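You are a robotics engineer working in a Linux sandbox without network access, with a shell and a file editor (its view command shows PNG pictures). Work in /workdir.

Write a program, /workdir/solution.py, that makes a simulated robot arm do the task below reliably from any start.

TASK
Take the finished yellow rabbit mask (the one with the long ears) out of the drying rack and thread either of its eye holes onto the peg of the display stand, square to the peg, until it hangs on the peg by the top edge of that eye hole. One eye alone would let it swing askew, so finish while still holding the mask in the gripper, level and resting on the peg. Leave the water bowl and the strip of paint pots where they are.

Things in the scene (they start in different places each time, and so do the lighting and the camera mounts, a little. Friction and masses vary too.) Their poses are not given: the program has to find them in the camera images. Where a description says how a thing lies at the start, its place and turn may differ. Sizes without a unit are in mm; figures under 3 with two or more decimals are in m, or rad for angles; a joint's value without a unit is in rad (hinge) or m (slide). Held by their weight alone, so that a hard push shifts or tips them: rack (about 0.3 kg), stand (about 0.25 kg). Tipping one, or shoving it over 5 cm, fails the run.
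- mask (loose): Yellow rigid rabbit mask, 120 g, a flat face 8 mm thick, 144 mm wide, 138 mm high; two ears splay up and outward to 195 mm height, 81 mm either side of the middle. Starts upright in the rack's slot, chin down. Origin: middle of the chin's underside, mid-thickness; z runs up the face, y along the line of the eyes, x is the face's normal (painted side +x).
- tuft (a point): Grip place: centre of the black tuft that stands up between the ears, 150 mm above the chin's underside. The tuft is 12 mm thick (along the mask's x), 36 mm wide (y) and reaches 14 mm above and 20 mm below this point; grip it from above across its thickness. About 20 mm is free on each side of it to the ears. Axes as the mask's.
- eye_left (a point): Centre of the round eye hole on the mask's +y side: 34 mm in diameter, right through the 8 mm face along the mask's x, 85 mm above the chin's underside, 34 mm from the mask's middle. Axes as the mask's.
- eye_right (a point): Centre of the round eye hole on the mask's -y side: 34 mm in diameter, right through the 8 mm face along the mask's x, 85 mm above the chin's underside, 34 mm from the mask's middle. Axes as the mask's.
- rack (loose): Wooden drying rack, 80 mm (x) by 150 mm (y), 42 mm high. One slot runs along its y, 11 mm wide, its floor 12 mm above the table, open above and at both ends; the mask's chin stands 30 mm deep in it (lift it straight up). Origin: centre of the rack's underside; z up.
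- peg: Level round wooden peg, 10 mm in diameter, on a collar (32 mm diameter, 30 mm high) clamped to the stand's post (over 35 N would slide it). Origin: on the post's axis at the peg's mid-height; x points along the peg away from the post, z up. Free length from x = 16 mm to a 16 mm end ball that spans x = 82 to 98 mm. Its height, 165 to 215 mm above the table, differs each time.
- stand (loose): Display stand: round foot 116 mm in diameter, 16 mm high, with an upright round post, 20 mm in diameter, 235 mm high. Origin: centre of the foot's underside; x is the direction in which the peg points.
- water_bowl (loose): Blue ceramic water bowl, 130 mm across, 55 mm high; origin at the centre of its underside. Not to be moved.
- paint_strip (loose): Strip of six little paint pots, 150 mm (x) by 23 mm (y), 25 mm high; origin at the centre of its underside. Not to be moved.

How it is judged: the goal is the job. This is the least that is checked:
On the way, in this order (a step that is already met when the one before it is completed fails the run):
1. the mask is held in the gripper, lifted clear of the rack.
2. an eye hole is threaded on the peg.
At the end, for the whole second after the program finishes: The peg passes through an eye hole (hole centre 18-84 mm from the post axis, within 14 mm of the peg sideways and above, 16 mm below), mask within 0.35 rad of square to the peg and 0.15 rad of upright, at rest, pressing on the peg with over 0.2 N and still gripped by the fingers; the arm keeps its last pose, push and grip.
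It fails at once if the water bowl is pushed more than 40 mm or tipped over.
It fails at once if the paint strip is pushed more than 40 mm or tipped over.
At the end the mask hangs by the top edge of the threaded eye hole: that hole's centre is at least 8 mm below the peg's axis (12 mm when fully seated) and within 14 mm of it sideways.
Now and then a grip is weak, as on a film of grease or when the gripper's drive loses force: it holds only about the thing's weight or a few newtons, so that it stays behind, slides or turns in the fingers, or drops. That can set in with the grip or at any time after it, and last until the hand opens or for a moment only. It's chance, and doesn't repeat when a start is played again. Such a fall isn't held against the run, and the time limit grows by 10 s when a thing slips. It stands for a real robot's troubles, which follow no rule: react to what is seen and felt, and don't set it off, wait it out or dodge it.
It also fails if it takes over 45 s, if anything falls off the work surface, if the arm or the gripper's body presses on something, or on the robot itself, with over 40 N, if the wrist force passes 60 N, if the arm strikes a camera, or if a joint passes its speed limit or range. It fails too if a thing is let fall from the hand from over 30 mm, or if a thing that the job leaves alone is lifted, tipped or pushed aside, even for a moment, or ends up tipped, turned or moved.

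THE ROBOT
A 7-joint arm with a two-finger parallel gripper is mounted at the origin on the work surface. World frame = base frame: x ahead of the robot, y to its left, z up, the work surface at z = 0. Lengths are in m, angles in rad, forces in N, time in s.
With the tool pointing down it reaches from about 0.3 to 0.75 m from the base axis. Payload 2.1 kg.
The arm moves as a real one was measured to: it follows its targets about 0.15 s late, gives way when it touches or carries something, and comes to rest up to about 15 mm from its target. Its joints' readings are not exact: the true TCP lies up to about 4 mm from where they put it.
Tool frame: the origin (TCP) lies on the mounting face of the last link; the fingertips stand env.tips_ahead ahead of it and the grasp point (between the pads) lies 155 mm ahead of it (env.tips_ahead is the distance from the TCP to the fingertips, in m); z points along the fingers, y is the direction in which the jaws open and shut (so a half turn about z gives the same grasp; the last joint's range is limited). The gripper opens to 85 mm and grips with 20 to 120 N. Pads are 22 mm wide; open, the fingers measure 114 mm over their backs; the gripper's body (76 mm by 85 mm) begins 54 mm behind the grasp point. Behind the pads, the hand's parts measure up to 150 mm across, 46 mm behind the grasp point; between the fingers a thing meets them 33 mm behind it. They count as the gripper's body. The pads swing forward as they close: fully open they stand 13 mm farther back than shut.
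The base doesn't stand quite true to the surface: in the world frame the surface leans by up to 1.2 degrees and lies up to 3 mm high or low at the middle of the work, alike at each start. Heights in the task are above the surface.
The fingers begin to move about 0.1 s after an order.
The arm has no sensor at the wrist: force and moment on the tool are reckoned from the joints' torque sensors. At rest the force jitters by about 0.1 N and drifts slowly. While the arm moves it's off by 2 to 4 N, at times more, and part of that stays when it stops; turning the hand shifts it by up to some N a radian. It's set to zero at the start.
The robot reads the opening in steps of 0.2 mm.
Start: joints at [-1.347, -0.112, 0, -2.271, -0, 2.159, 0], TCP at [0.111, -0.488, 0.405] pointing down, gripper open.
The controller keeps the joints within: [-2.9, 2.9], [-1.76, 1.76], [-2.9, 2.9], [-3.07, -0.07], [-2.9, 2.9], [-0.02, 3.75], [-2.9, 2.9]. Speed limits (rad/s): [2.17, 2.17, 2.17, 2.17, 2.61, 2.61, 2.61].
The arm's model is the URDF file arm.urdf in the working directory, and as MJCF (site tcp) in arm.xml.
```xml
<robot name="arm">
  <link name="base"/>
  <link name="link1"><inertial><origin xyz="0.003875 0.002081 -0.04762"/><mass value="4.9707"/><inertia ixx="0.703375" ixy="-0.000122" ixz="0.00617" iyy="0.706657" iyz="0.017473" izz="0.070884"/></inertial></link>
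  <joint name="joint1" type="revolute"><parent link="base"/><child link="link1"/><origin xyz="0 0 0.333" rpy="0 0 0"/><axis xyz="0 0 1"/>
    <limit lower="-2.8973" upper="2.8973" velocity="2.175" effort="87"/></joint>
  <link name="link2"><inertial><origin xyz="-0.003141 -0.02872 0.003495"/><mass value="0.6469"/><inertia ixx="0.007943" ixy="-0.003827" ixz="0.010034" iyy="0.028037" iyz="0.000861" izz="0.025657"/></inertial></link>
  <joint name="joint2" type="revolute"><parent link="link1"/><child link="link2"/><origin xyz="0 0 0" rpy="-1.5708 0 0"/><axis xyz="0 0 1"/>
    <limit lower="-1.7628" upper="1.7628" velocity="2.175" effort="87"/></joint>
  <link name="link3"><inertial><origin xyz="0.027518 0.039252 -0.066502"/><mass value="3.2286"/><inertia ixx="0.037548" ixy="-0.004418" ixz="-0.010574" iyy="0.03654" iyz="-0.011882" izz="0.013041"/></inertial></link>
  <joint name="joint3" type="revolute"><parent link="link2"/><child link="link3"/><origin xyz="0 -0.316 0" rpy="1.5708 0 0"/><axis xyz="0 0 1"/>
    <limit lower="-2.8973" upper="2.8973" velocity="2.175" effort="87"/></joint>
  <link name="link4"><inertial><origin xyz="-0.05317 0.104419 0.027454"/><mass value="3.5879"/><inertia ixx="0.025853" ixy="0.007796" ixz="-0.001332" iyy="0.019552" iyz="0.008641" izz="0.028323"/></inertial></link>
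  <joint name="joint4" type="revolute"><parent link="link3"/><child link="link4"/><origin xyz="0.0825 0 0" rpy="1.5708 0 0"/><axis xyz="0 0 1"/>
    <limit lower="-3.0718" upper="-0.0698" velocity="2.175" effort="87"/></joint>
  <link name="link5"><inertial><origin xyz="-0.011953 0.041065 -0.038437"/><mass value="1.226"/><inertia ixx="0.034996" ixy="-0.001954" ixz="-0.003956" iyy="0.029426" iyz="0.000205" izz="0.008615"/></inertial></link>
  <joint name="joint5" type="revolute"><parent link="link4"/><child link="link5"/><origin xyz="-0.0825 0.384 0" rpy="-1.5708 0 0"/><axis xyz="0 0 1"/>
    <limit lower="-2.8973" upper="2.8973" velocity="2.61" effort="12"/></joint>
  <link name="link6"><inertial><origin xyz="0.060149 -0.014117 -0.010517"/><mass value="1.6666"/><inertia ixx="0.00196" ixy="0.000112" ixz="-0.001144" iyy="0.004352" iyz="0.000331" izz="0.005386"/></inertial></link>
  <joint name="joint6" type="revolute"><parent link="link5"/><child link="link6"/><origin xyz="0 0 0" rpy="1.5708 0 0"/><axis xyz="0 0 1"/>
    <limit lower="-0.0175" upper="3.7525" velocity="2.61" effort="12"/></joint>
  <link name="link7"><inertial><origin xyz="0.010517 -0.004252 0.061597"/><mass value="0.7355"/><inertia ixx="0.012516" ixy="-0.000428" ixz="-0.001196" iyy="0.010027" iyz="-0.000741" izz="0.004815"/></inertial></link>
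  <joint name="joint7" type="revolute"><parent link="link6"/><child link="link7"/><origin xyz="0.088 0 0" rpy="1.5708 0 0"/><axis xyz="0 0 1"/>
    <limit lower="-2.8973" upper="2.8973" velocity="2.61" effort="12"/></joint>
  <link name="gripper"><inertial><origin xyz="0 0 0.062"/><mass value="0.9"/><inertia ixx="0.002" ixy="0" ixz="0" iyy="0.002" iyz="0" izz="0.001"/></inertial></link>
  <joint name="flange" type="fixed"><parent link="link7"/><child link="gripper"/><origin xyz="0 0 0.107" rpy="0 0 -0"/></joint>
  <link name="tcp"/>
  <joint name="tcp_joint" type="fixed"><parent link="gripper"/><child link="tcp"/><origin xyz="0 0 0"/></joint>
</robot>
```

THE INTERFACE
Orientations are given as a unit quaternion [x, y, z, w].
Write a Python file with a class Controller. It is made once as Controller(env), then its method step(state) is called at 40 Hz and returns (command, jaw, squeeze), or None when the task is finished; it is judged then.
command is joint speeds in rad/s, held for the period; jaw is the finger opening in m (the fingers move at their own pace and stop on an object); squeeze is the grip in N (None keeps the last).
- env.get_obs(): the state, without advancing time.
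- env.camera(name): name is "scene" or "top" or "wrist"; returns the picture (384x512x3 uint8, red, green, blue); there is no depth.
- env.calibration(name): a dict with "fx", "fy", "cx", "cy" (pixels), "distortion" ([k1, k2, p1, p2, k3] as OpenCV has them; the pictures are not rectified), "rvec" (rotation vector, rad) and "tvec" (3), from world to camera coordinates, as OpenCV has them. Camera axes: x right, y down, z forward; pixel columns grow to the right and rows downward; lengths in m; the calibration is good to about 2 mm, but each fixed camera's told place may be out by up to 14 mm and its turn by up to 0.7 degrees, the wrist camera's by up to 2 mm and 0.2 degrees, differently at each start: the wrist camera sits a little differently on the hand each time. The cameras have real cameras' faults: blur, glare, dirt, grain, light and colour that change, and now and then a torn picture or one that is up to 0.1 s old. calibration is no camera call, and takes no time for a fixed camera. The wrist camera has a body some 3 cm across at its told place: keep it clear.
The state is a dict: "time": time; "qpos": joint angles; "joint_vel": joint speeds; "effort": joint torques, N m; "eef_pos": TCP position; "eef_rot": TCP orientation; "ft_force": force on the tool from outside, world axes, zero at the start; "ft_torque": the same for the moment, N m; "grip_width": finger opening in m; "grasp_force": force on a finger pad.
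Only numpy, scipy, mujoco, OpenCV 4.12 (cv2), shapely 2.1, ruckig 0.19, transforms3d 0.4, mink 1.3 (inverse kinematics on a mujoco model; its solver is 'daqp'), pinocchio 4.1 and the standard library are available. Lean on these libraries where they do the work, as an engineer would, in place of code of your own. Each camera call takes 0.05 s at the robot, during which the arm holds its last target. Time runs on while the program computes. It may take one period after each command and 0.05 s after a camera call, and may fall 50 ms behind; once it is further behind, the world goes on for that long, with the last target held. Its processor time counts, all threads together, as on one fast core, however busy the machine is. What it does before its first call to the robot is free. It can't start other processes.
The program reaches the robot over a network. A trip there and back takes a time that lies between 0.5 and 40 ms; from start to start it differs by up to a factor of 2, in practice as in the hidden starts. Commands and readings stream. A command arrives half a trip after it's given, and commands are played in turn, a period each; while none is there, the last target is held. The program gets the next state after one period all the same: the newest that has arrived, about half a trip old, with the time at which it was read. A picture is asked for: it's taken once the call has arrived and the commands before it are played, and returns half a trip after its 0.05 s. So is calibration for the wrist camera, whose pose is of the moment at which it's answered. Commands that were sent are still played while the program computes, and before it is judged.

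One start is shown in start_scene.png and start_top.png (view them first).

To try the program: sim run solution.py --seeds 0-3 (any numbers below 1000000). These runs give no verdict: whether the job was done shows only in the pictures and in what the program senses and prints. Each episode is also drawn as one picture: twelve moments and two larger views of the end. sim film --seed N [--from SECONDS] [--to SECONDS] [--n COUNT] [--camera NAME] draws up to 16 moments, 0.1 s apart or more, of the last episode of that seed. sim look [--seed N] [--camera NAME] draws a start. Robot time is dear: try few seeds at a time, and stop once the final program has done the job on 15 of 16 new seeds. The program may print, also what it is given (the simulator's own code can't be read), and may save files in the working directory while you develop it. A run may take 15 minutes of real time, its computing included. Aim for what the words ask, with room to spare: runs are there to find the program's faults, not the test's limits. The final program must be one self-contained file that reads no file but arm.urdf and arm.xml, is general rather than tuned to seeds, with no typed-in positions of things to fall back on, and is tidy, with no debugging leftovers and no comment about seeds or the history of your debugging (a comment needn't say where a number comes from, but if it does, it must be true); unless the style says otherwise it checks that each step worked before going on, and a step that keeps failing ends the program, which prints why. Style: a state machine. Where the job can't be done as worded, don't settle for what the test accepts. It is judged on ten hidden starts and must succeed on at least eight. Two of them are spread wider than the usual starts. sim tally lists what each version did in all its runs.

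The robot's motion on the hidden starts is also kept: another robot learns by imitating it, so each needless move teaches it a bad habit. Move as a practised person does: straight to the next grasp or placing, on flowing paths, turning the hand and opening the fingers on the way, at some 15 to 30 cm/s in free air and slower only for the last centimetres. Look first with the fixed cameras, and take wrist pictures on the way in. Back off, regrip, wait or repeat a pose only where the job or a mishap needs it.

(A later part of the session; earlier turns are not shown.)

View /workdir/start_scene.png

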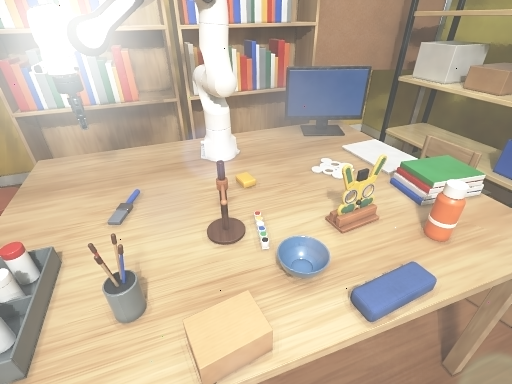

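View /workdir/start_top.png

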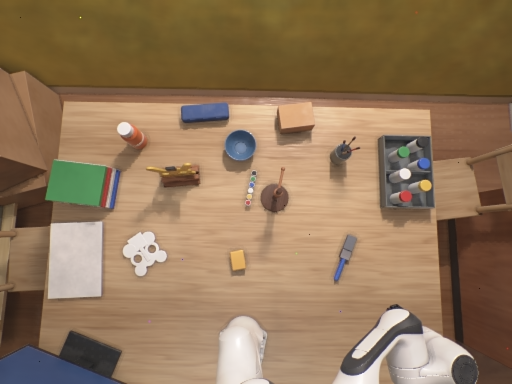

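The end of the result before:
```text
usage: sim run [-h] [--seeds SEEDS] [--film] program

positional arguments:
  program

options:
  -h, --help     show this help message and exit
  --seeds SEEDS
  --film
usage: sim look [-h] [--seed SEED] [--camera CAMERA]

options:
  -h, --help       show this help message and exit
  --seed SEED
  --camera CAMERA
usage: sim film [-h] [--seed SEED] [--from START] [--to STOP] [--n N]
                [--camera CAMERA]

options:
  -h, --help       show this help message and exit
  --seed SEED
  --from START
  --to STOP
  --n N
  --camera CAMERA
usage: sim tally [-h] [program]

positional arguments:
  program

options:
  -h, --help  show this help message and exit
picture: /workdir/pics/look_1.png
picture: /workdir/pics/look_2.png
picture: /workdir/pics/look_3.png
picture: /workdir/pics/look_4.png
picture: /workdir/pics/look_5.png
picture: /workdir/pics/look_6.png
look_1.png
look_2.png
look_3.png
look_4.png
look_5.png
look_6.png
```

```bash
cd /workdir; python -c "
import cv2,numpy as np
ims=[cv2.imread(f'pics/look_{i}.png') for i in range(1,7)]
print([i.shape for i in ims])
"
```

View /workdir/pics/look_2.png

```text
[(384, 512, 3), (384, 512, 3), (384, 512, 3), (384, 512, 3), (384, 512, 3), (384, 512, 3)]
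```

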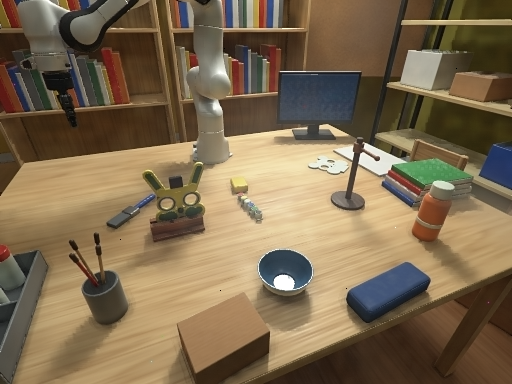

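```bash
cd /workdir; mkdir -p data; cat > probe.py <<'E'
import pickle,os,numpy as np
class Controller:
    def __init__(s,env):
        s.env=env
    def step(s,st):
        e=s.env
        d={'st':st,'tips':e.tips_ahead}
        for n in ('scene','top','wrist'):
            d[n]=[e.camera(n) for _ in range(2 if n!='wrist' else 1)]; d[n+'_cal']=e.calibration(n)
        k=len([f for f in os.listdir('data') if f.startswith('p')])
        pickle.dump(d,open(f'data/p{k}.pkl','wb'))
        print(k,e.get_obs()['time'])
        if k<2: print(st,e.tips_ahead,[d[n+'_cal'] for n in ('scene','top','wrist')],[a for a in dir(e) if a[0]!='_'])
        return None
E
sim run probe.py --seeds 0-1; ls data
```

```text
seed 0: ran (1.7 s)
  peaks (forces smoothed over 0.04 s; joint_speed as a share of its limit): {'wrist_N': 0.07, 'joint_speed': 0.0}
  printed:
    1 0.3917
    {'time': 0.0, 'qpos': array([-1.34700136e+00, -1.09931670e-01,  2.39348100e-06, -2.27036383e+00,
           -9.83188704e-08,  2.15935327e+00,  2.37043547e-06]), 'joint_vel': array([-0.00323418, -0.0016658 , -0.00272071, -0.00047214,  0.00161054,
            0.00518398,  0.00032105]), 'effort': array([ 7.82299622e-02, -2.63335461e+01,  2.20268972e-02,  2.26862105e+01,
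            5.81903270e-01,  2.51720101e+00, -3.48610635e-02]), 'eef_pos': array([ 0.11102284, -0.48777642,  0.40409162]), 'eef_rot': array([ 7.81642900e-01, -6.23725970e-01, -4.21764385e-04, -3.36332573e-04]), 'ft_force': array([0., 0., 0.]), 'ft_torque': array([-0.00153233, -0.00099117, -0.00230487]), 'grasp_force': 0.0, 'grip_width': 0.085314} 0.1734 [{'fx': 278.93333333333334, 'fy': 278.93333333333334, 'cx': 255.76666666666668, 'cy': 191.76666666666668, 'distortion': array([0., 0., 0., 0., 0.]), 'rvec': array([ 1.81714173,  1.29142637, -0.68787234]), 'tvec': array([-0.17054953, -0.17659286,  1.31344194])}, {'fx': 313.44800000000004, 'fy': 313.03200000000004, 'cx': 255.484, 'cy': 190.44400000000002, 'distortion': array([-0.05131,  0.06301, -0.00028,  0.00131, -0.0217 ]), 'rvec': array([ 2.12044872, -2.1490776 ,  0.16983402]), 'tvec': array([-0.02739632,  0.59935845,  1.18849175])}, {'fx': 345.92, 'fy': 345.76, 'cx': 256.3, 'cy': 191.82, 'distortion': array([-0.028 ,  0.0185,  0.    ,  0.    ,  0.    ]), 'rvec': array([-2.79439339, -0.31568823, -0.05295079]), 'tvec': array([ 0.01117251, -0.51341188,  0.21900222])}] ['MotionError', 'calibration', 'camera', 'get_obs', 'tips_ahead']
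seed 1: ran (1.79 s)
  peaks (forces smoothed over 0.04 s; joint_speed as a share of its limit): {'wrist_N': 0.07, 'joint_speed': 0.0}
  printed:
    0 0.475
    {'time': 0.0, 'qpos': array([-1.34699986e+00, -1.09930299e-01,  3.07394403e-07, -2.27036532e+00,
            3.24238520e-07,  2.15935722e+00, -5.86208346e-07]), 'joint_vel': array([-0.00277898, -0.00050975,  0.00321827,  0.00222081,  0.00200129,
            0.00282113,  0.00121287]), 'effort': array([  0.08281973, -26.29939392,   0.03844512,  22.72686487,
             0.61232564,   2.53031786,  -0.0353958 ]), 'eef_pos': array([ 0.11102259, -0.48777662,  0.40409061]), 'eef_rot': array([ 7.81643569e-01, -6.23725132e-01, -4.21154207e-04, -3.36218030e-04]), 'ft_force': array([0., 0., 0.]), 'ft_torque': array([ 0.00227447, -0.00520389,  0.00153962]), 'grasp_force': 0.0, 'grip_width': 0.085314} 0.1734 [{'fx': 278.93333333333334, 'fy': 278.93333333333334, 'cx': 255.76666666666668, 'cy': 191.76666666666668, 'distortion': array([0., 0., 0., 0., 0.]), 'rvec': array([ 1.80151204,  1.2354148 , -0.68515453]), 'tvec': array([-0.1993796 , -0.16787642,  1.30037758])}, {'fx': 313.44800000000004, 'fy': 313.03200000000004, 'cx': 255.484, 'cy': 190.44400000000002, 'distortion': array([-0.05131,  0.06301, -0.00028,  0.00131, -0.0217 ]), 'rvec': array([ 2.10281746, -2.14750787,  0.16817732]), 'tvec': array([0.00203582, 0.58566337, 1.2024153 ])}, {'fx': 345.92, 'fy': 345.76, 'cx': 256.3, 'cy': 191.82, 'distortion': array([-0.028 ,  0.0185,  0.    ,  0.    ,  0.    ]), 'rvec': array([-2.79439346, -0.31568843, -0.05295084]), 'tvec': array([ 0.01117101, -0.51341236,  0.21900363])}] ['MotionError', 'calibration', 'camera', 'get_obs', 'tips_ahead']
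2 run
p0.pkl
p1.pkl
```

```bash
cd /workdir; mv data/p1.pkl data/s0.pkl; mv data/p0.pkl data/s1.pkl; cat > probe.py <<'E'
import pickle,os,numpy as np
class Controller:
    def __init__(s,env):
        s.env=env
    def step(s,st):
        e=s.env
        d={'st':st}
        for n in ('scene','top'):
            d[n]=[e.camera(n) for _ in range(2)]; d[n+'_cal']=e.calibration(n)
        k=os.urandom(4).hex()
        pickle.dump(d,open(f'data/p{k}.pkl','wb'))
        print('ID',k)
        return None
E
cat > ren.py <<'E'
import sys,re,os
pre=sys.argv[1]
for l in sys.stdin:
    m=re.match(r'seed (\d+)',l)
    if m: s=m.group(1)
    m=re.search(r'ID (\w+)',l)
    if m:
        if os.path.exists(f'data/p{m.group(1)}.pkl'): os.rename(f'data/p{m.group(1)}.pkl',f'data/{pre}{s}.pkl')
        continue
    print(l,end='')
E
sim run probe.py --seeds 2-23 | python ren.py s | tail -3; ls data
python -c "
import pickle,cv2,numpy as np
for cam in ('scene','top'):
  for b in (0,12):
    ims=[pickle.load(open(f'data/s{i}.pkl','rb'))[cam][0][:,:,::-1] for i in range(b,b+12)]
    cv2.imwrite(f'pics/m_{cam}{b}.png',np.vstack([np.hstack(ims[i:i+4]) for i in (0,4,8)]))
cv2.imwrite('pics/w.png',pickle.load(open('data/s0.pkl','rb'))['wrist'][0][:,:,::-1])
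"
```

View /workdir/pics/m_scene0.png

View /workdir/pics/m_top0.png

View /workdir/pics/w.png

```text
  peaks (forces smoothed over 0.04 s; joint_speed as a share of its limit): {'wrist_N': 0.07, 'joint_speed': 0.0}
  printed:
22 run
s0.pkl
s1.pkl
s10.pkl
s11.pkl
s12.pkl
s13.pkl
s14.pkl
s15.pkl
s16.pkl
s17.pkl
s18.pkl
s19.pkl
s2.pkl
s20.pkl
s21.pkl
s22.pkl
s23.pkl
s3.pkl
s4.pkl
s5.pkl
s6.pkl
s7.pkl
s8.pkl
s9.pkl
```

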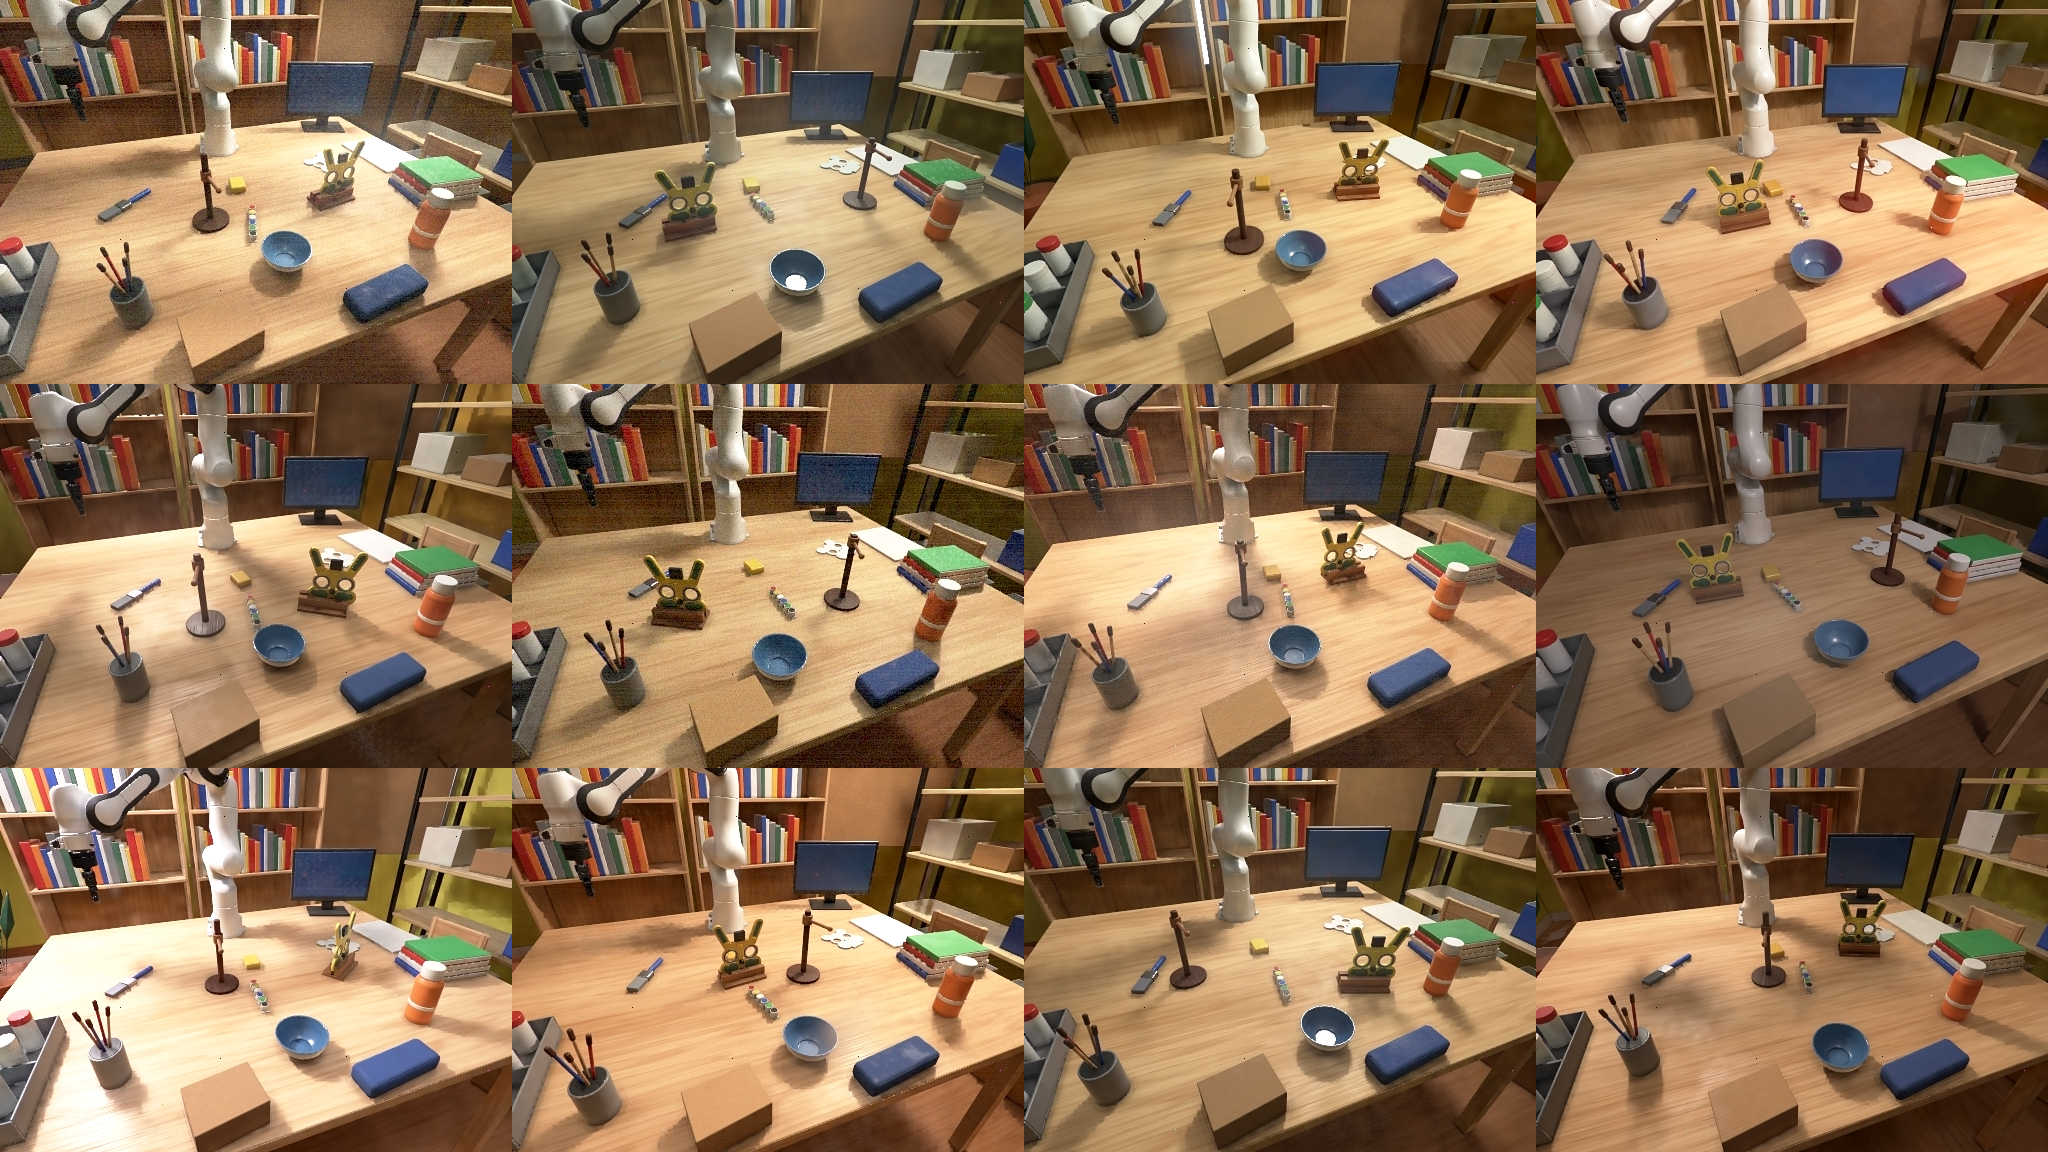

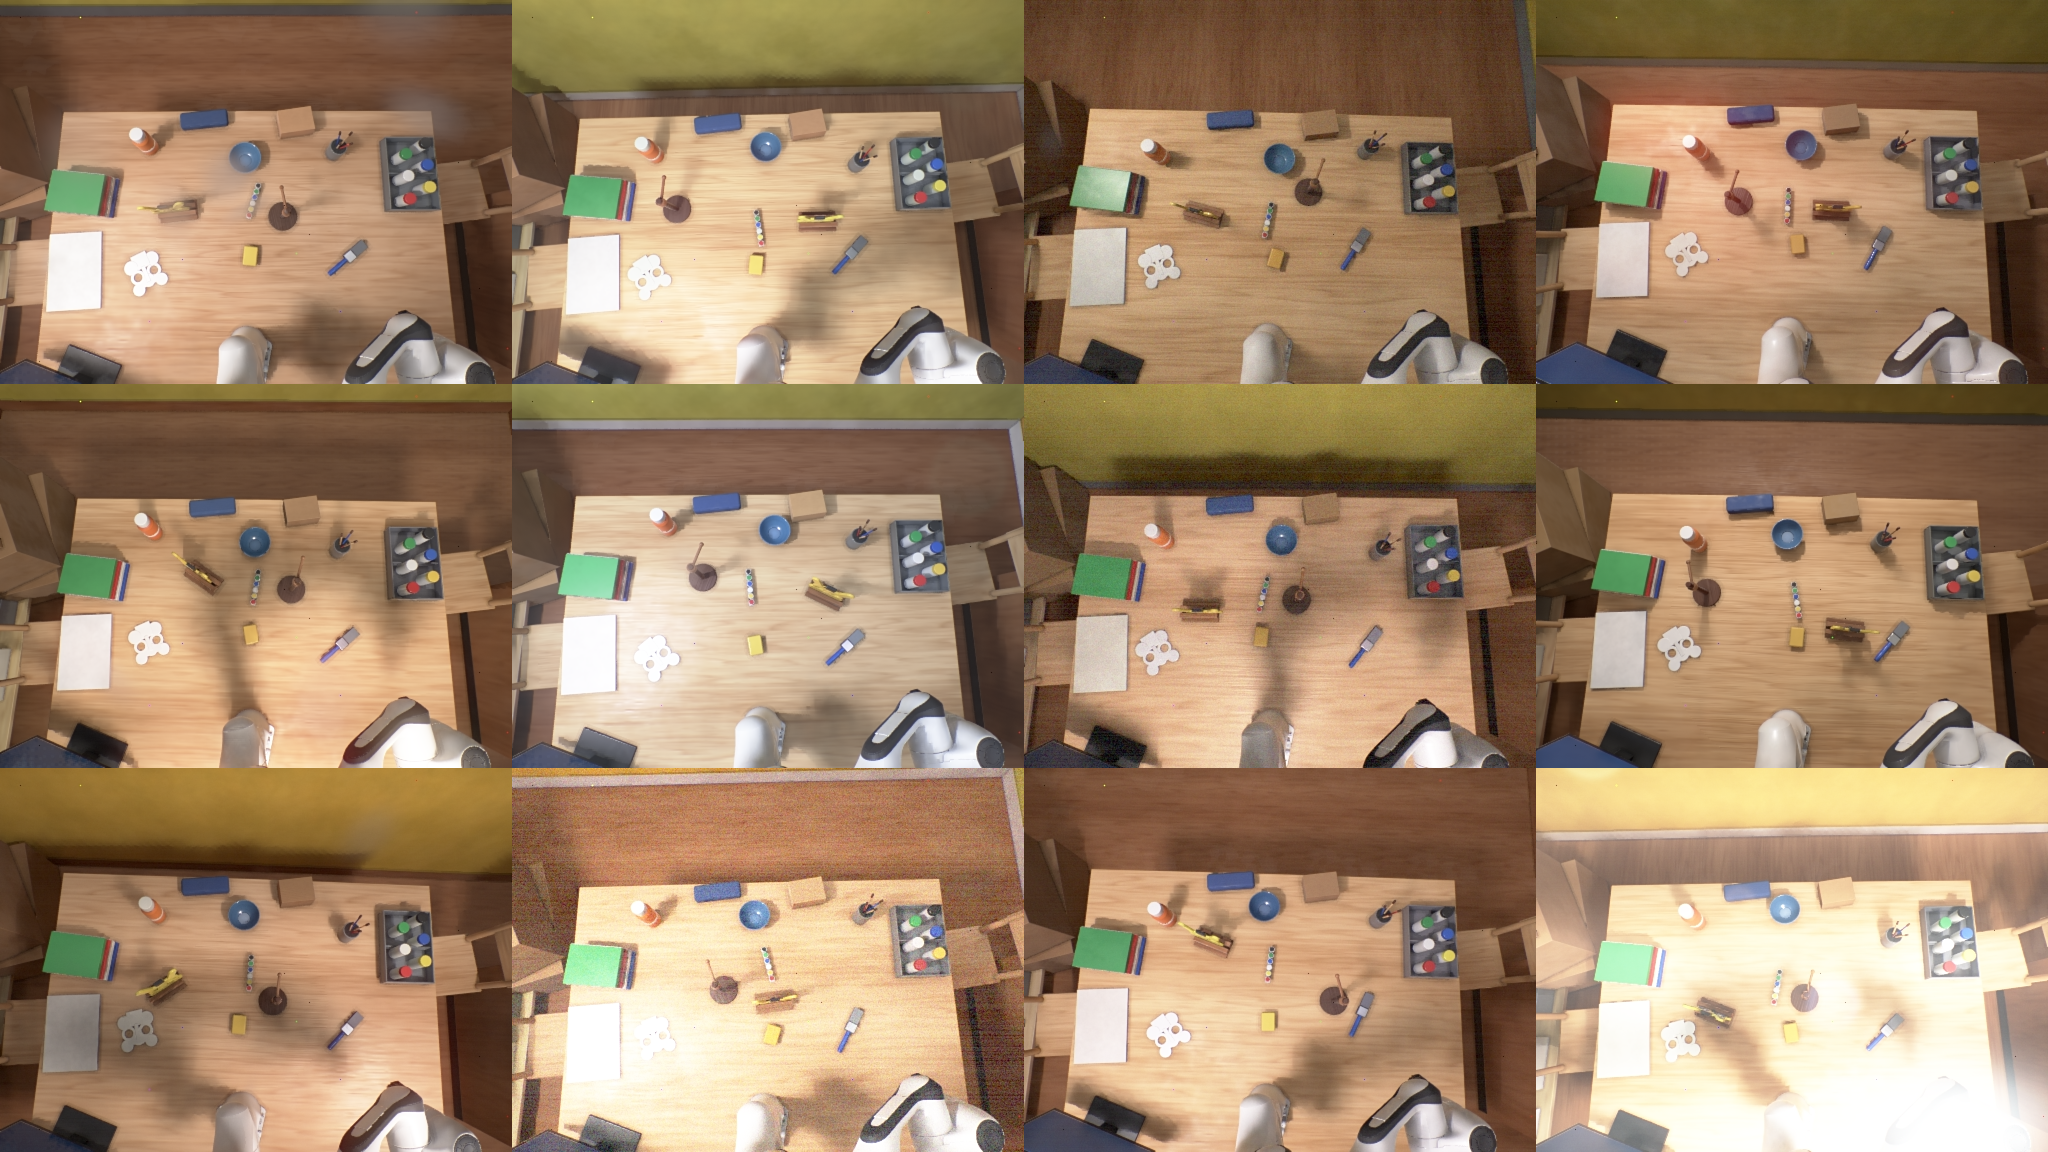

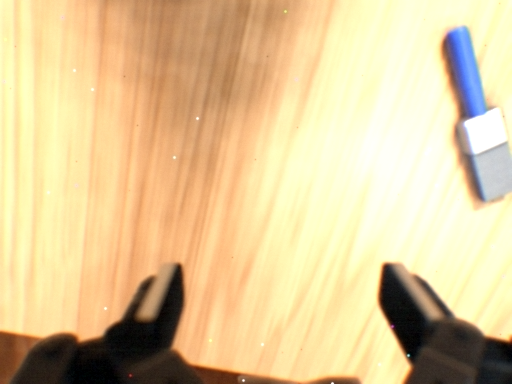

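```bash
cd /workdir; python -c "
import pickle,cv2,numpy as np
from scipy.spatial.transform import Rotation as R
np.set_printoptions(precision=4,suppress=True)
d=pickle.load(open('data/s0.pkl','rb'))
for n in ('scene','top','wrist'):
  c=d[n+'_cal'];Rc=R.from_rotvec(c['rvec']).as_matrix();p=-Rc.T@c['tvec'];print(n,p);print(Rc.T)
Rt=R.from_quat(d['st']['eef_rot']).as_matrix()
print(Rt);print(Rt.T@(p-d['st']['eef_pos']));print(Rt.T@Rc.T)
for i in range(24):
  d=pickle.load(open(f'data/s{i}.pkl','rb'))
  print(*[-R.from_rotvec(d[n+'_cal']['rvec']).as_matrix().T@d[n+'_cal']['tvec'] for n in ('scene','top')])
ims=[pickle.load(open(f'data/s{i}.pkl','rb'))['scene'][0][110:270,110:410,::-1] for i in (1,2,3,4,7,10)]
ims=[cv2.resize(i,None,fx=3.3,fy=3.3,interpolation=cv2.INTER_CUBIC) for i in ims]
cv2.imwrite('pics/z.png',np.vstack([np.hstack(ims[i:i+2]) for i in (0,2,4)]))
"
```

View /workdir/pics/z.png

View /workdir/pics/m_top12.png

View /workdir/pics/m_scene12.png

```text
scene [ 1.184  -0.2474  0.5678]
[[ 0.335   0.5156 -0.7886]
 [ 0.9421 -0.1725  0.2875]
 [ 0.0122 -0.8393 -0.5436]]
top [ 0.3985 -0.0389  1.2697]
[[-0.013  -0.9867  0.162 ]
 [-0.9999  0.0136  0.0028]
 [-0.005  -0.1619 -0.9868]]
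wrist [ 0.0815 -0.4064  0.374 ]
[[ 0.9748  0.211   0.0727]
 [ 0.2231 -0.9219 -0.3168]
 [ 0.0001  0.325  -0.9457]]
[[ 0.2219 -0.9751 -0.0002]
 [-0.9751 -0.2219  0.0011]
 [-0.0011  0.     -1.    ]]
[-0.0859  0.0107  0.0302]
[[-0.0012  0.9453  0.3261]
 [-1.     -0.0011 -0.0005]
 [-0.0001 -0.3261  0.9453]]
[ 1.184  -0.2474  0.5678] [ 0.3985 -0.0389  1.2697]
[ 1.19   -0.2661  0.5216] [ 0.3712 -0.0254  1.2847]
[ 1.2006 -0.2346  0.5456] [ 0.3897 -0.0124  1.2989]
[ 1.2024 -0.2483  0.5474] [ 0.4018 -0.0287  1.2979]
[ 1.1992 -0.2256  0.554 ] [ 0.3739 -0.0397  1.2845]
[ 1.194  -0.2544  0.5502] [ 0.3853 -0.0161  1.2746]
[ 1.1875 -0.2464  0.5592] [ 0.4089 -0.0402  1.2824]
[ 1.1758 -0.2577  0.5237] [ 0.3659 -0.039   1.2707]
[ 1.2216 -0.2431  0.5229] [ 0.4072 -0.0234  1.287 ]
[ 1.1864 -0.2358  0.5368] [ 0.3908 -0.0243  1.2932]
[ 1.1869 -0.2351  0.5498] [ 0.4128 -0.0426  1.2962]
[ 1.1771 -0.2287  0.5469] [ 0.378  -0.0364  1.2984]
[ 1.189  -0.2349  0.5557] [ 0.3907 -0.0204  1.2784]
[ 1.2042 -0.24    0.5528] [ 0.4096 -0.0282  1.2976]
[ 1.2003 -0.251   0.5421] [ 0.4054 -0.0214  1.2861]
[ 1.1831 -0.2705  0.5306] [ 0.3872 -0.0252  1.2959]
[ 1.2104 -0.244   0.5287] [ 0.3804 -0.0509  1.2911]
[ 1.2008 -0.2536  0.5501] [ 0.4087 -0.0132  1.2764]
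[ 1.1968 -0.2405  0.5253] [ 0.3982 -0.0461  1.2835]
[ 1.2109 -0.2447  0.538 ] [ 0.4129 -0.0311  1.2831]
[ 1.1942 -0.2603  0.5668] [ 0.408  -0.0116  1.2996]
[ 1.1827 -0.267   0.5696] [ 0.407  -0.0111  1.2841]
[ 1.192  -0.2236  0.5534] [ 0.3744 -0.0435  1.2674]
[ 1.1855 -0.2385  0.5393] [ 0.397  -0.0299  1.3   ]
```

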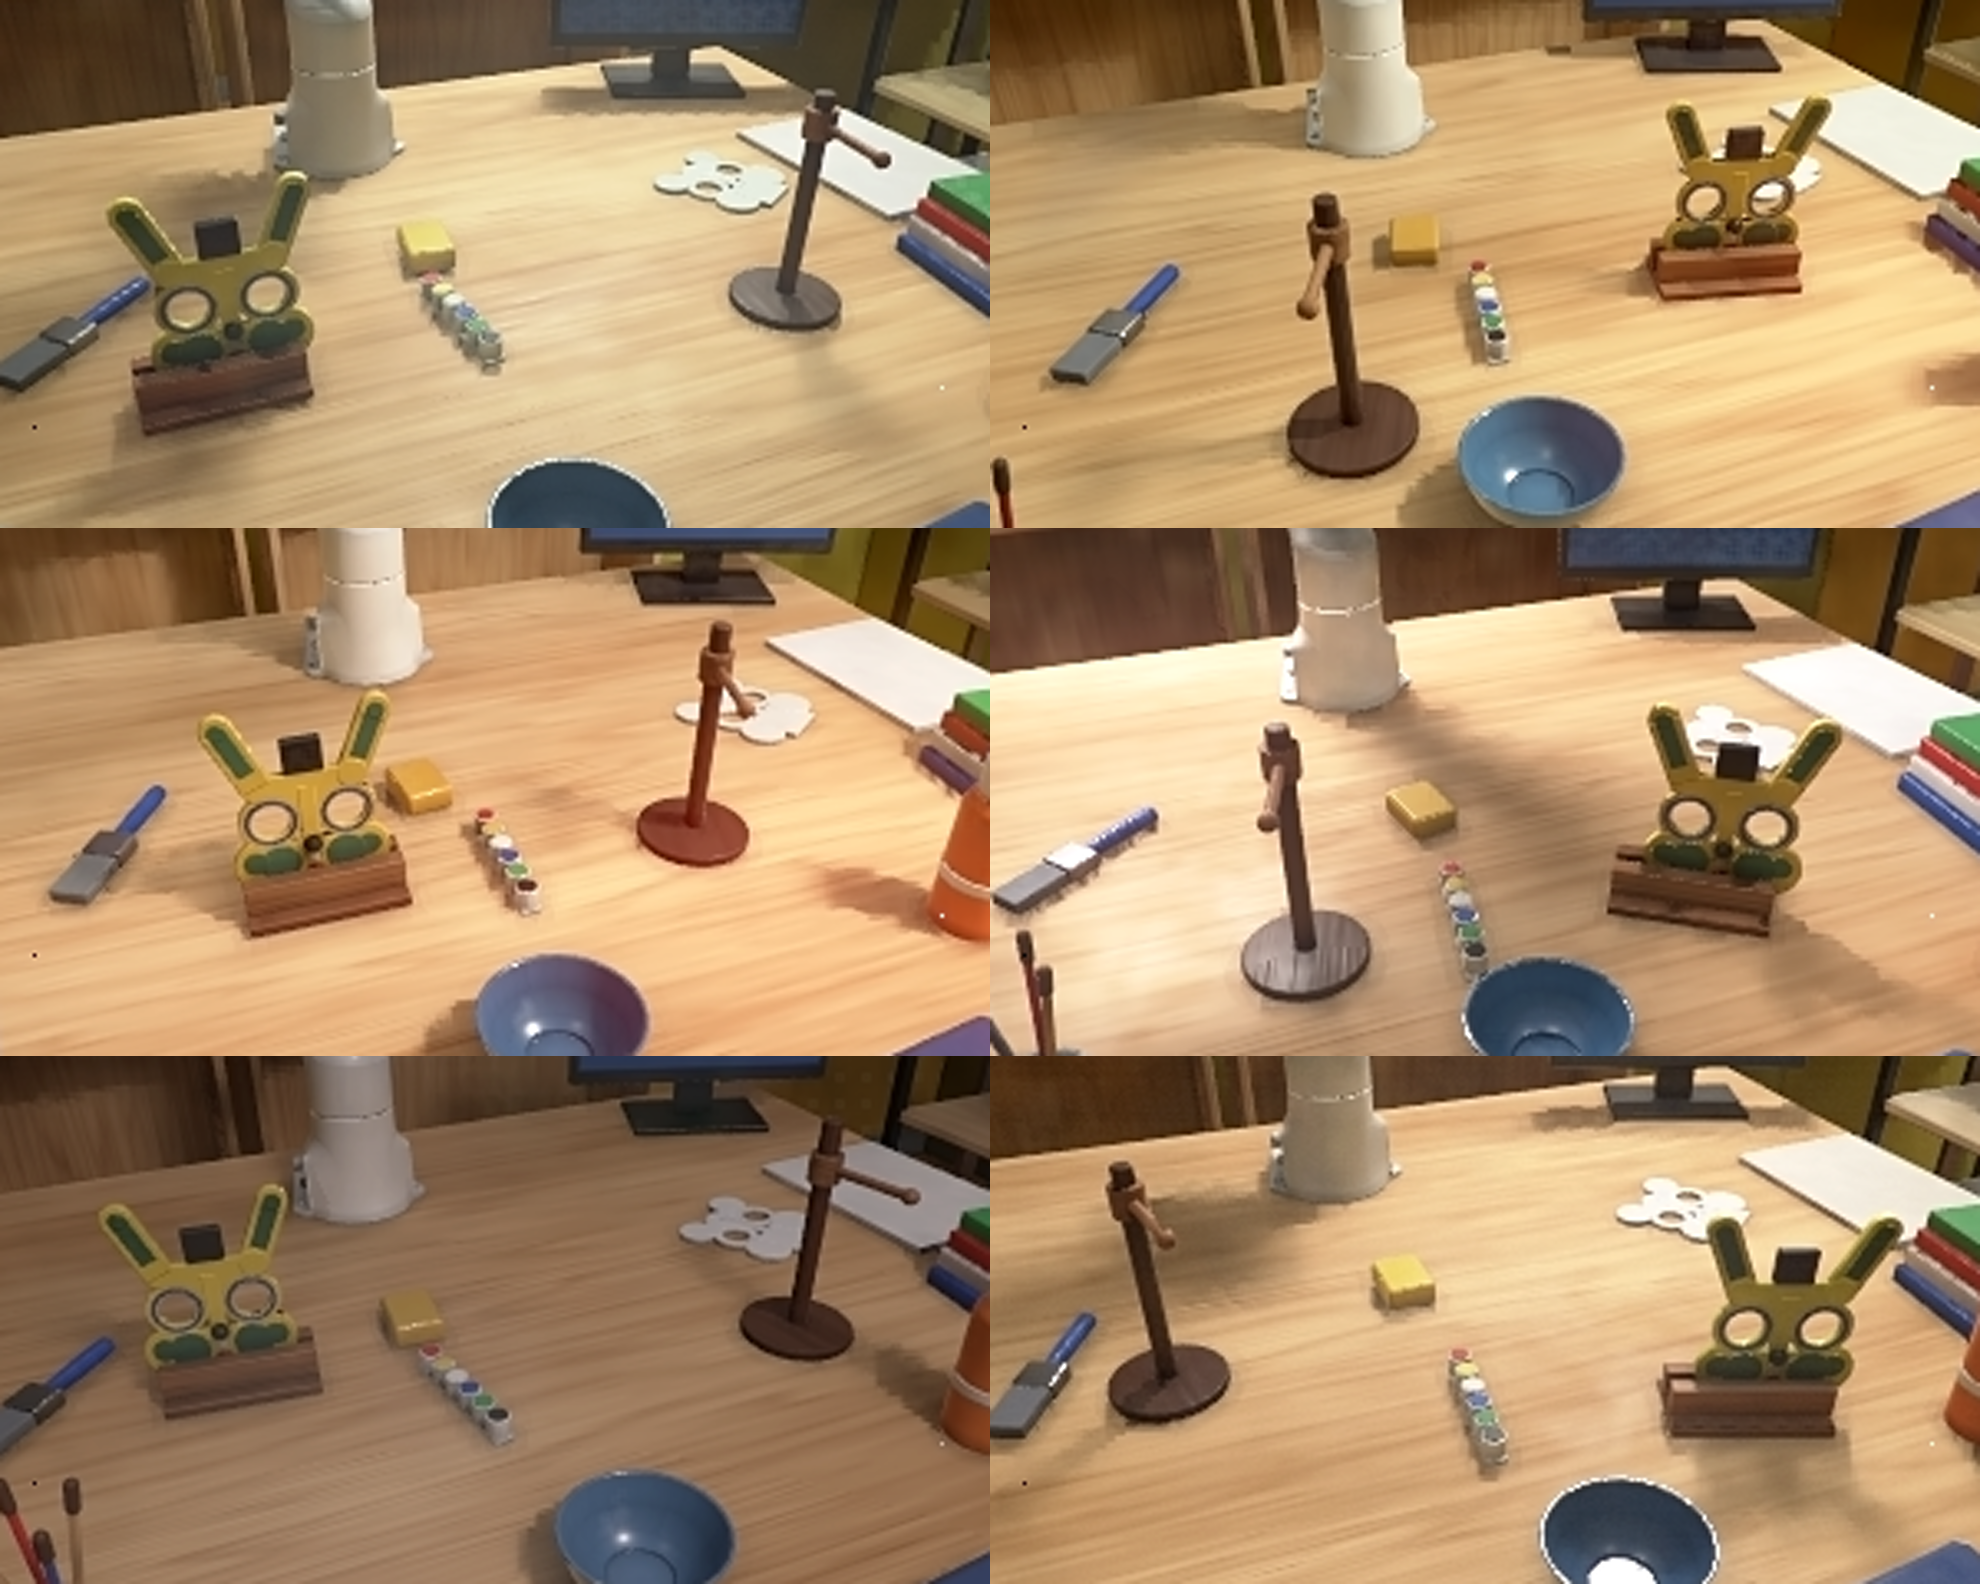

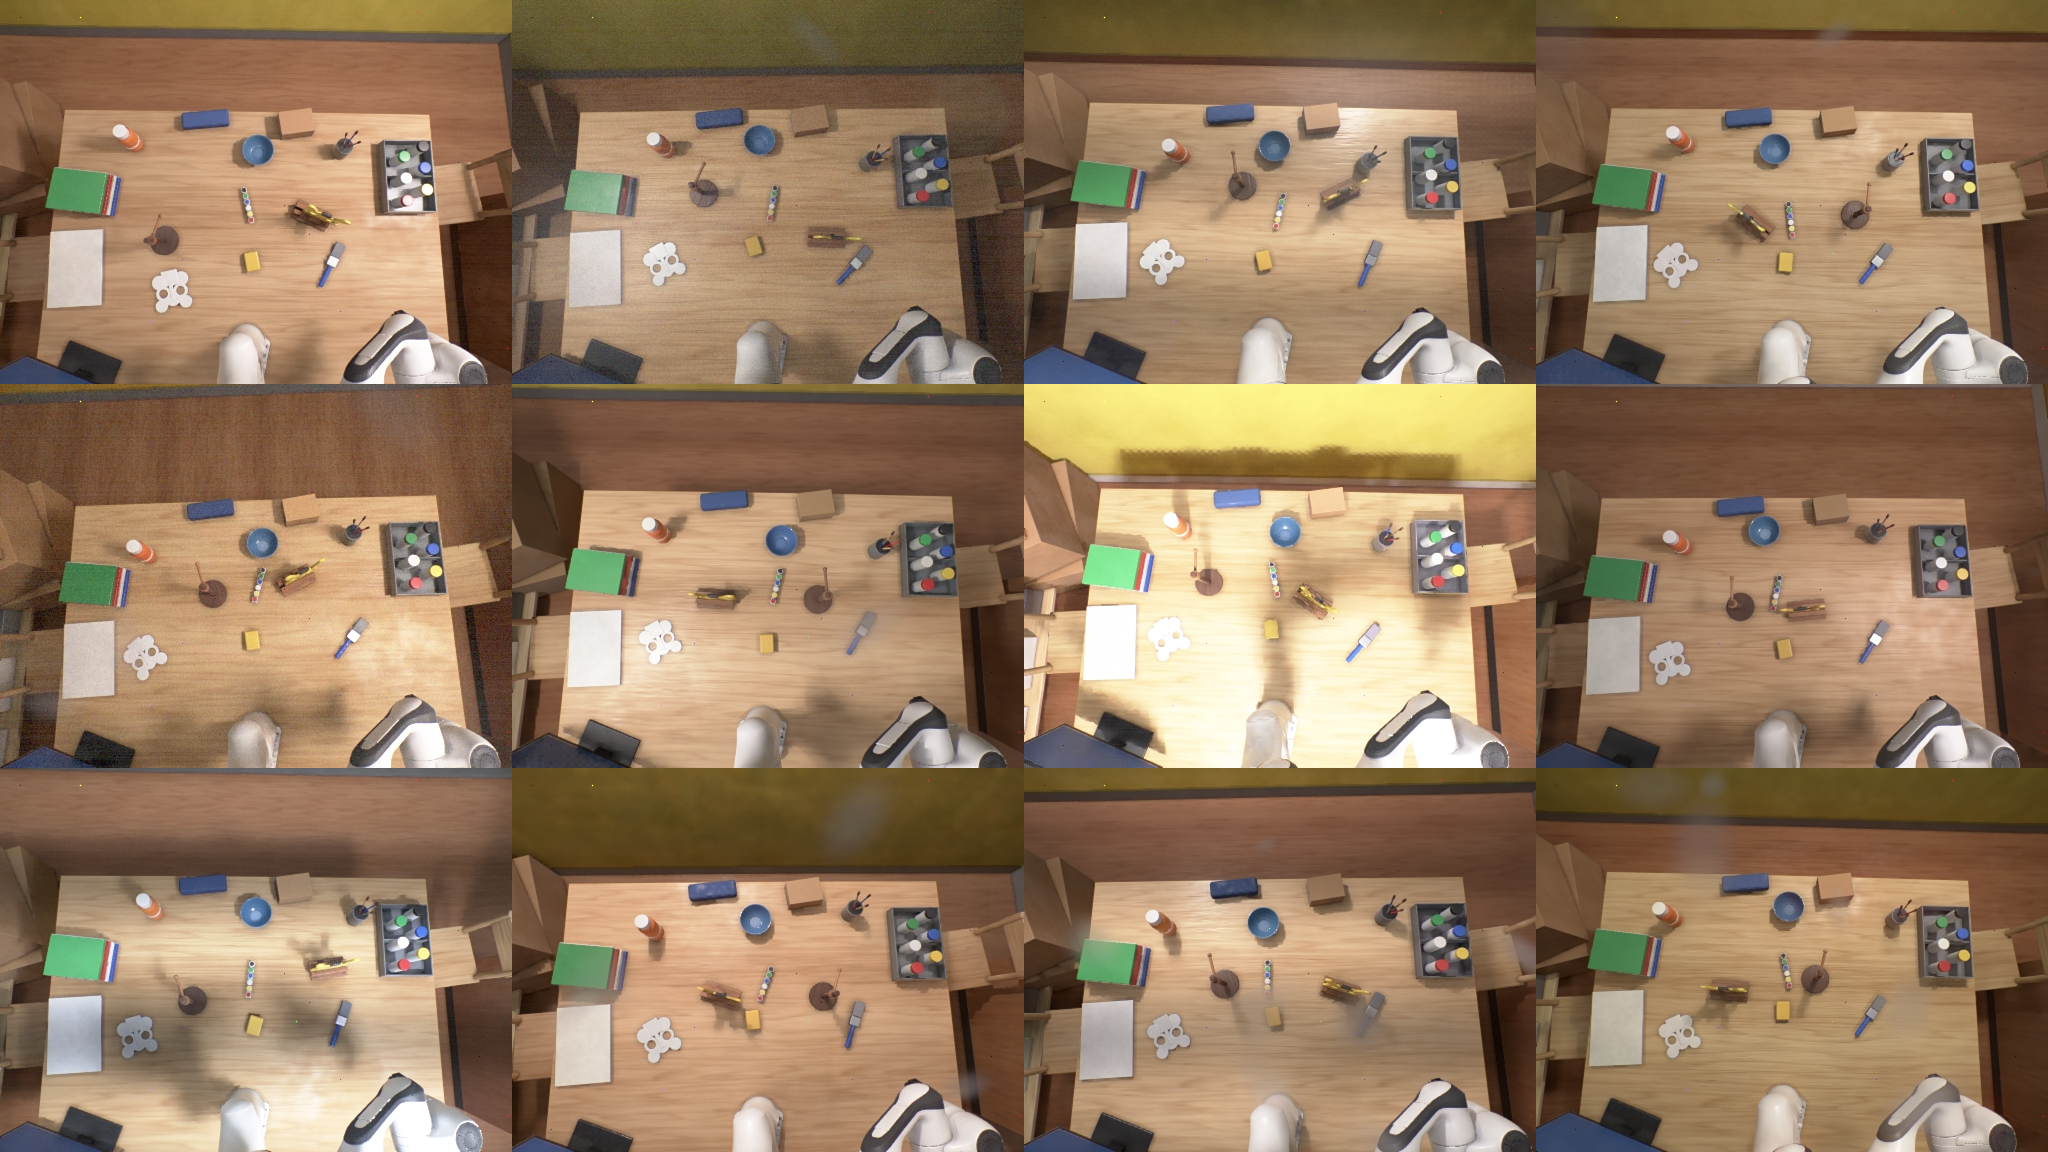

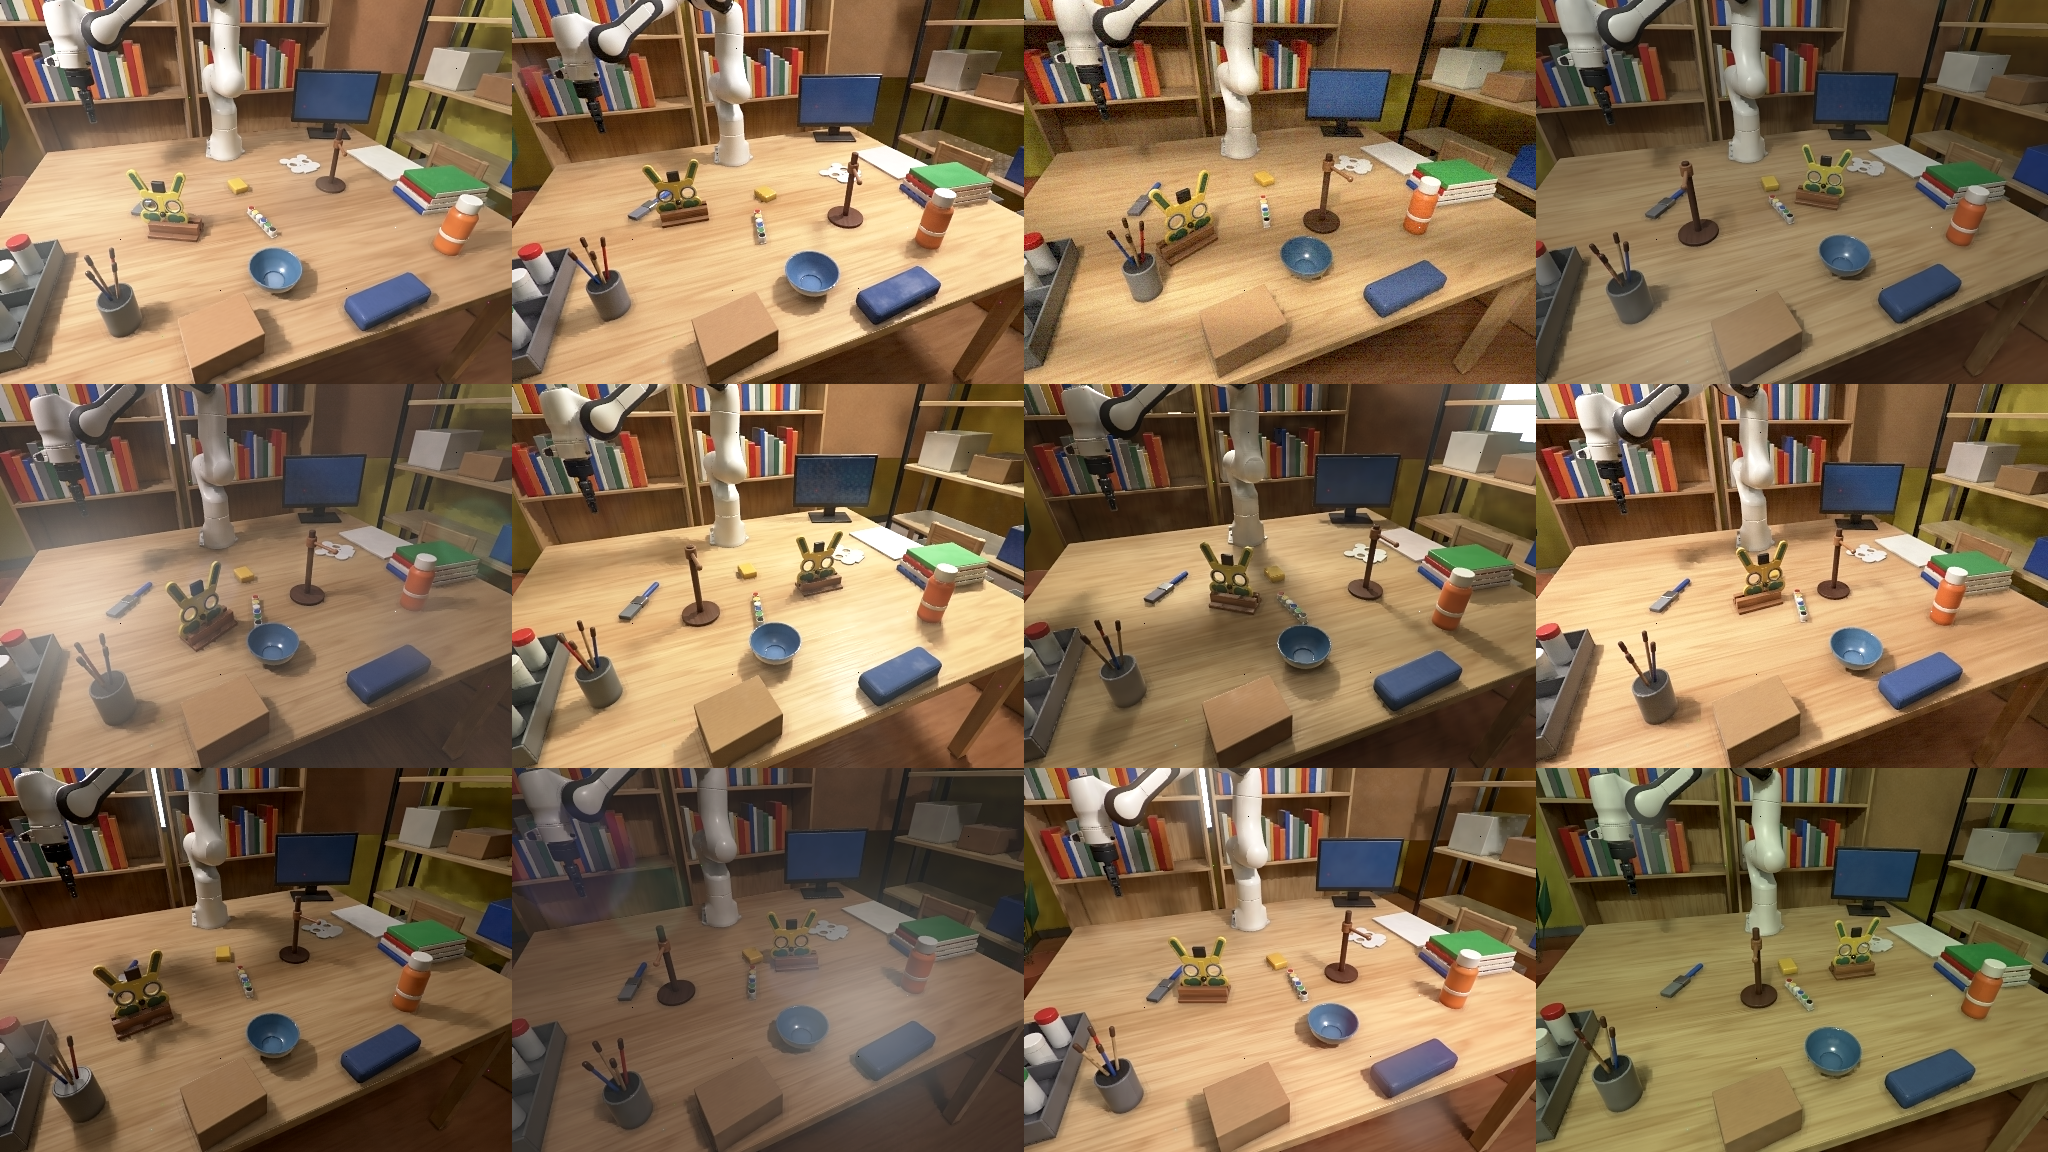

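```bash
cd /workdir; cat > tri.py <<'E'
import pickle,cv2,numpy as np
from scipy.spatial.transform import Rotation as R
d=pickle.load(open('data/s2.pkl','rb'))
def hit(n,uv,z):
    c=d[n+'_cal'];Rc=R.from_rotvec(c['rvec']).as_matrix();p=-Rc.T@c['tvec']
    v=Rc.T@np.array([(uv[0]-c['cx'])/c['fx'],(uv[1]-c['cy'])/c['fy'],1]);return p+v*(z-p[2])/v[2]
print(hit('scene',(110+(1745-990)/3.3,110+143/3.3),.162),hit('scene',(110+(1353-990)/3.3,110+425/3.3),.016),hit('top',(1309-1024,192),.016),hit('top',(1197-1024,210),.17))
E
python tri.py
cat > probe2.py <<'E'
import pickle,os,numpy as np,mujoco,mink
from scipy.spatial.transform import Rotation as R
CAM=np.array([-0.0859,0.0107,0.0302])
def down(yaw,tilt=0):
    return R.from_euler('z',yaw).as_matrix()@np.diag([1.,-1,-1])@R.from_euler('y',tilt).as_matrix()
class Controller:
    def __init__(s,env):
        s.env=env; s.m=mujoco.MjModel.from_xml_path('arm.xml'); s.g=None; s.log=[]; s.pics=[]
    def ik(s,q,p,Rm):
        c=mink.Configuration(s.m); c.update(q)
        t=mink.FrameTask('tcp','site',1,1); t.set_target(mink.SE3.from_rotation_and_translation(mink.SO3.from_matrix(Rm),np.array(p)))
        po=mink.PostureTask(s.m,np.array([0,0,.03,0,0.0,0,0])); po.set_target(np.zeros(7))
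        for i in range(200): c.integrate_inplace(0.2*mink.solve_ik(c,[t,po],1,'daqp',1e-3),1)
        return c.q.copy()
    def move(s,p,Rm,T,rest=.7,pic=True):
        q1=s.ik(s.q,p,Rm); q0=s.q.copy(); n=int(T*40)
        for i in range(1,n+1):
            u=i/n; q=q0+(q1-q0)*(10*u**3-15*u**4+6*u**5); v=(q-s.q)*40; s.q=q; yield v
        for i in range(int(rest*40)): yield np.zeros(7)
        if pic: s.pics.append((s.env.camera('wrist'),s.env.calibration('wrist'),s.env.get_obs()))
    def run(s):
        s.q=s.st['qpos'].copy()
        yield from s.move([.5,-.2,.47],down(np.pi/2),2.2)
        yield from s.move([.66,-.14,.43],down(np.pi/2),1.2)
        yield from s.move([.66,-.14,.42],down(np.pi/2),1.0,pic=False)
        yield from s.move([.65,-.14,.42],down(np.pi/2),1.0,pic=False)
        yield from s.move([.44,.24,.45],down(np.pi/2-.3),2.)
        yield from s.move([.27,.30,.38],down(-.3,.45),2.)
        yield from s.move([.55,.21,.46],down(np.pi/2-.3),2.,0,False)
        yield from s.move([.62,.19,.33],down(np.pi-.3,.45),2.)
        yield from s.move([.66,.18,.25],down(np.pi-.3,.65),1.5)
    def step(s,st):
        s.st=st
        if s.g is None: s.g=s.run()
        v=next(s.g,None)
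        s.log.append((st,s.q.copy()))
        if v is None:
            pickle.dump((s.log,s.pics),open('data/probe2.pkl','wb')); return None
        return v,0.085,None
E
```

```text
[0.50065426 0.27740819 0.162     ] [ 0.6117569  -0.14916957  0.016     ] [ 0.60628207 -0.1568649   0.016     ] [0.50789054 0.26439782 0.17      ]
```

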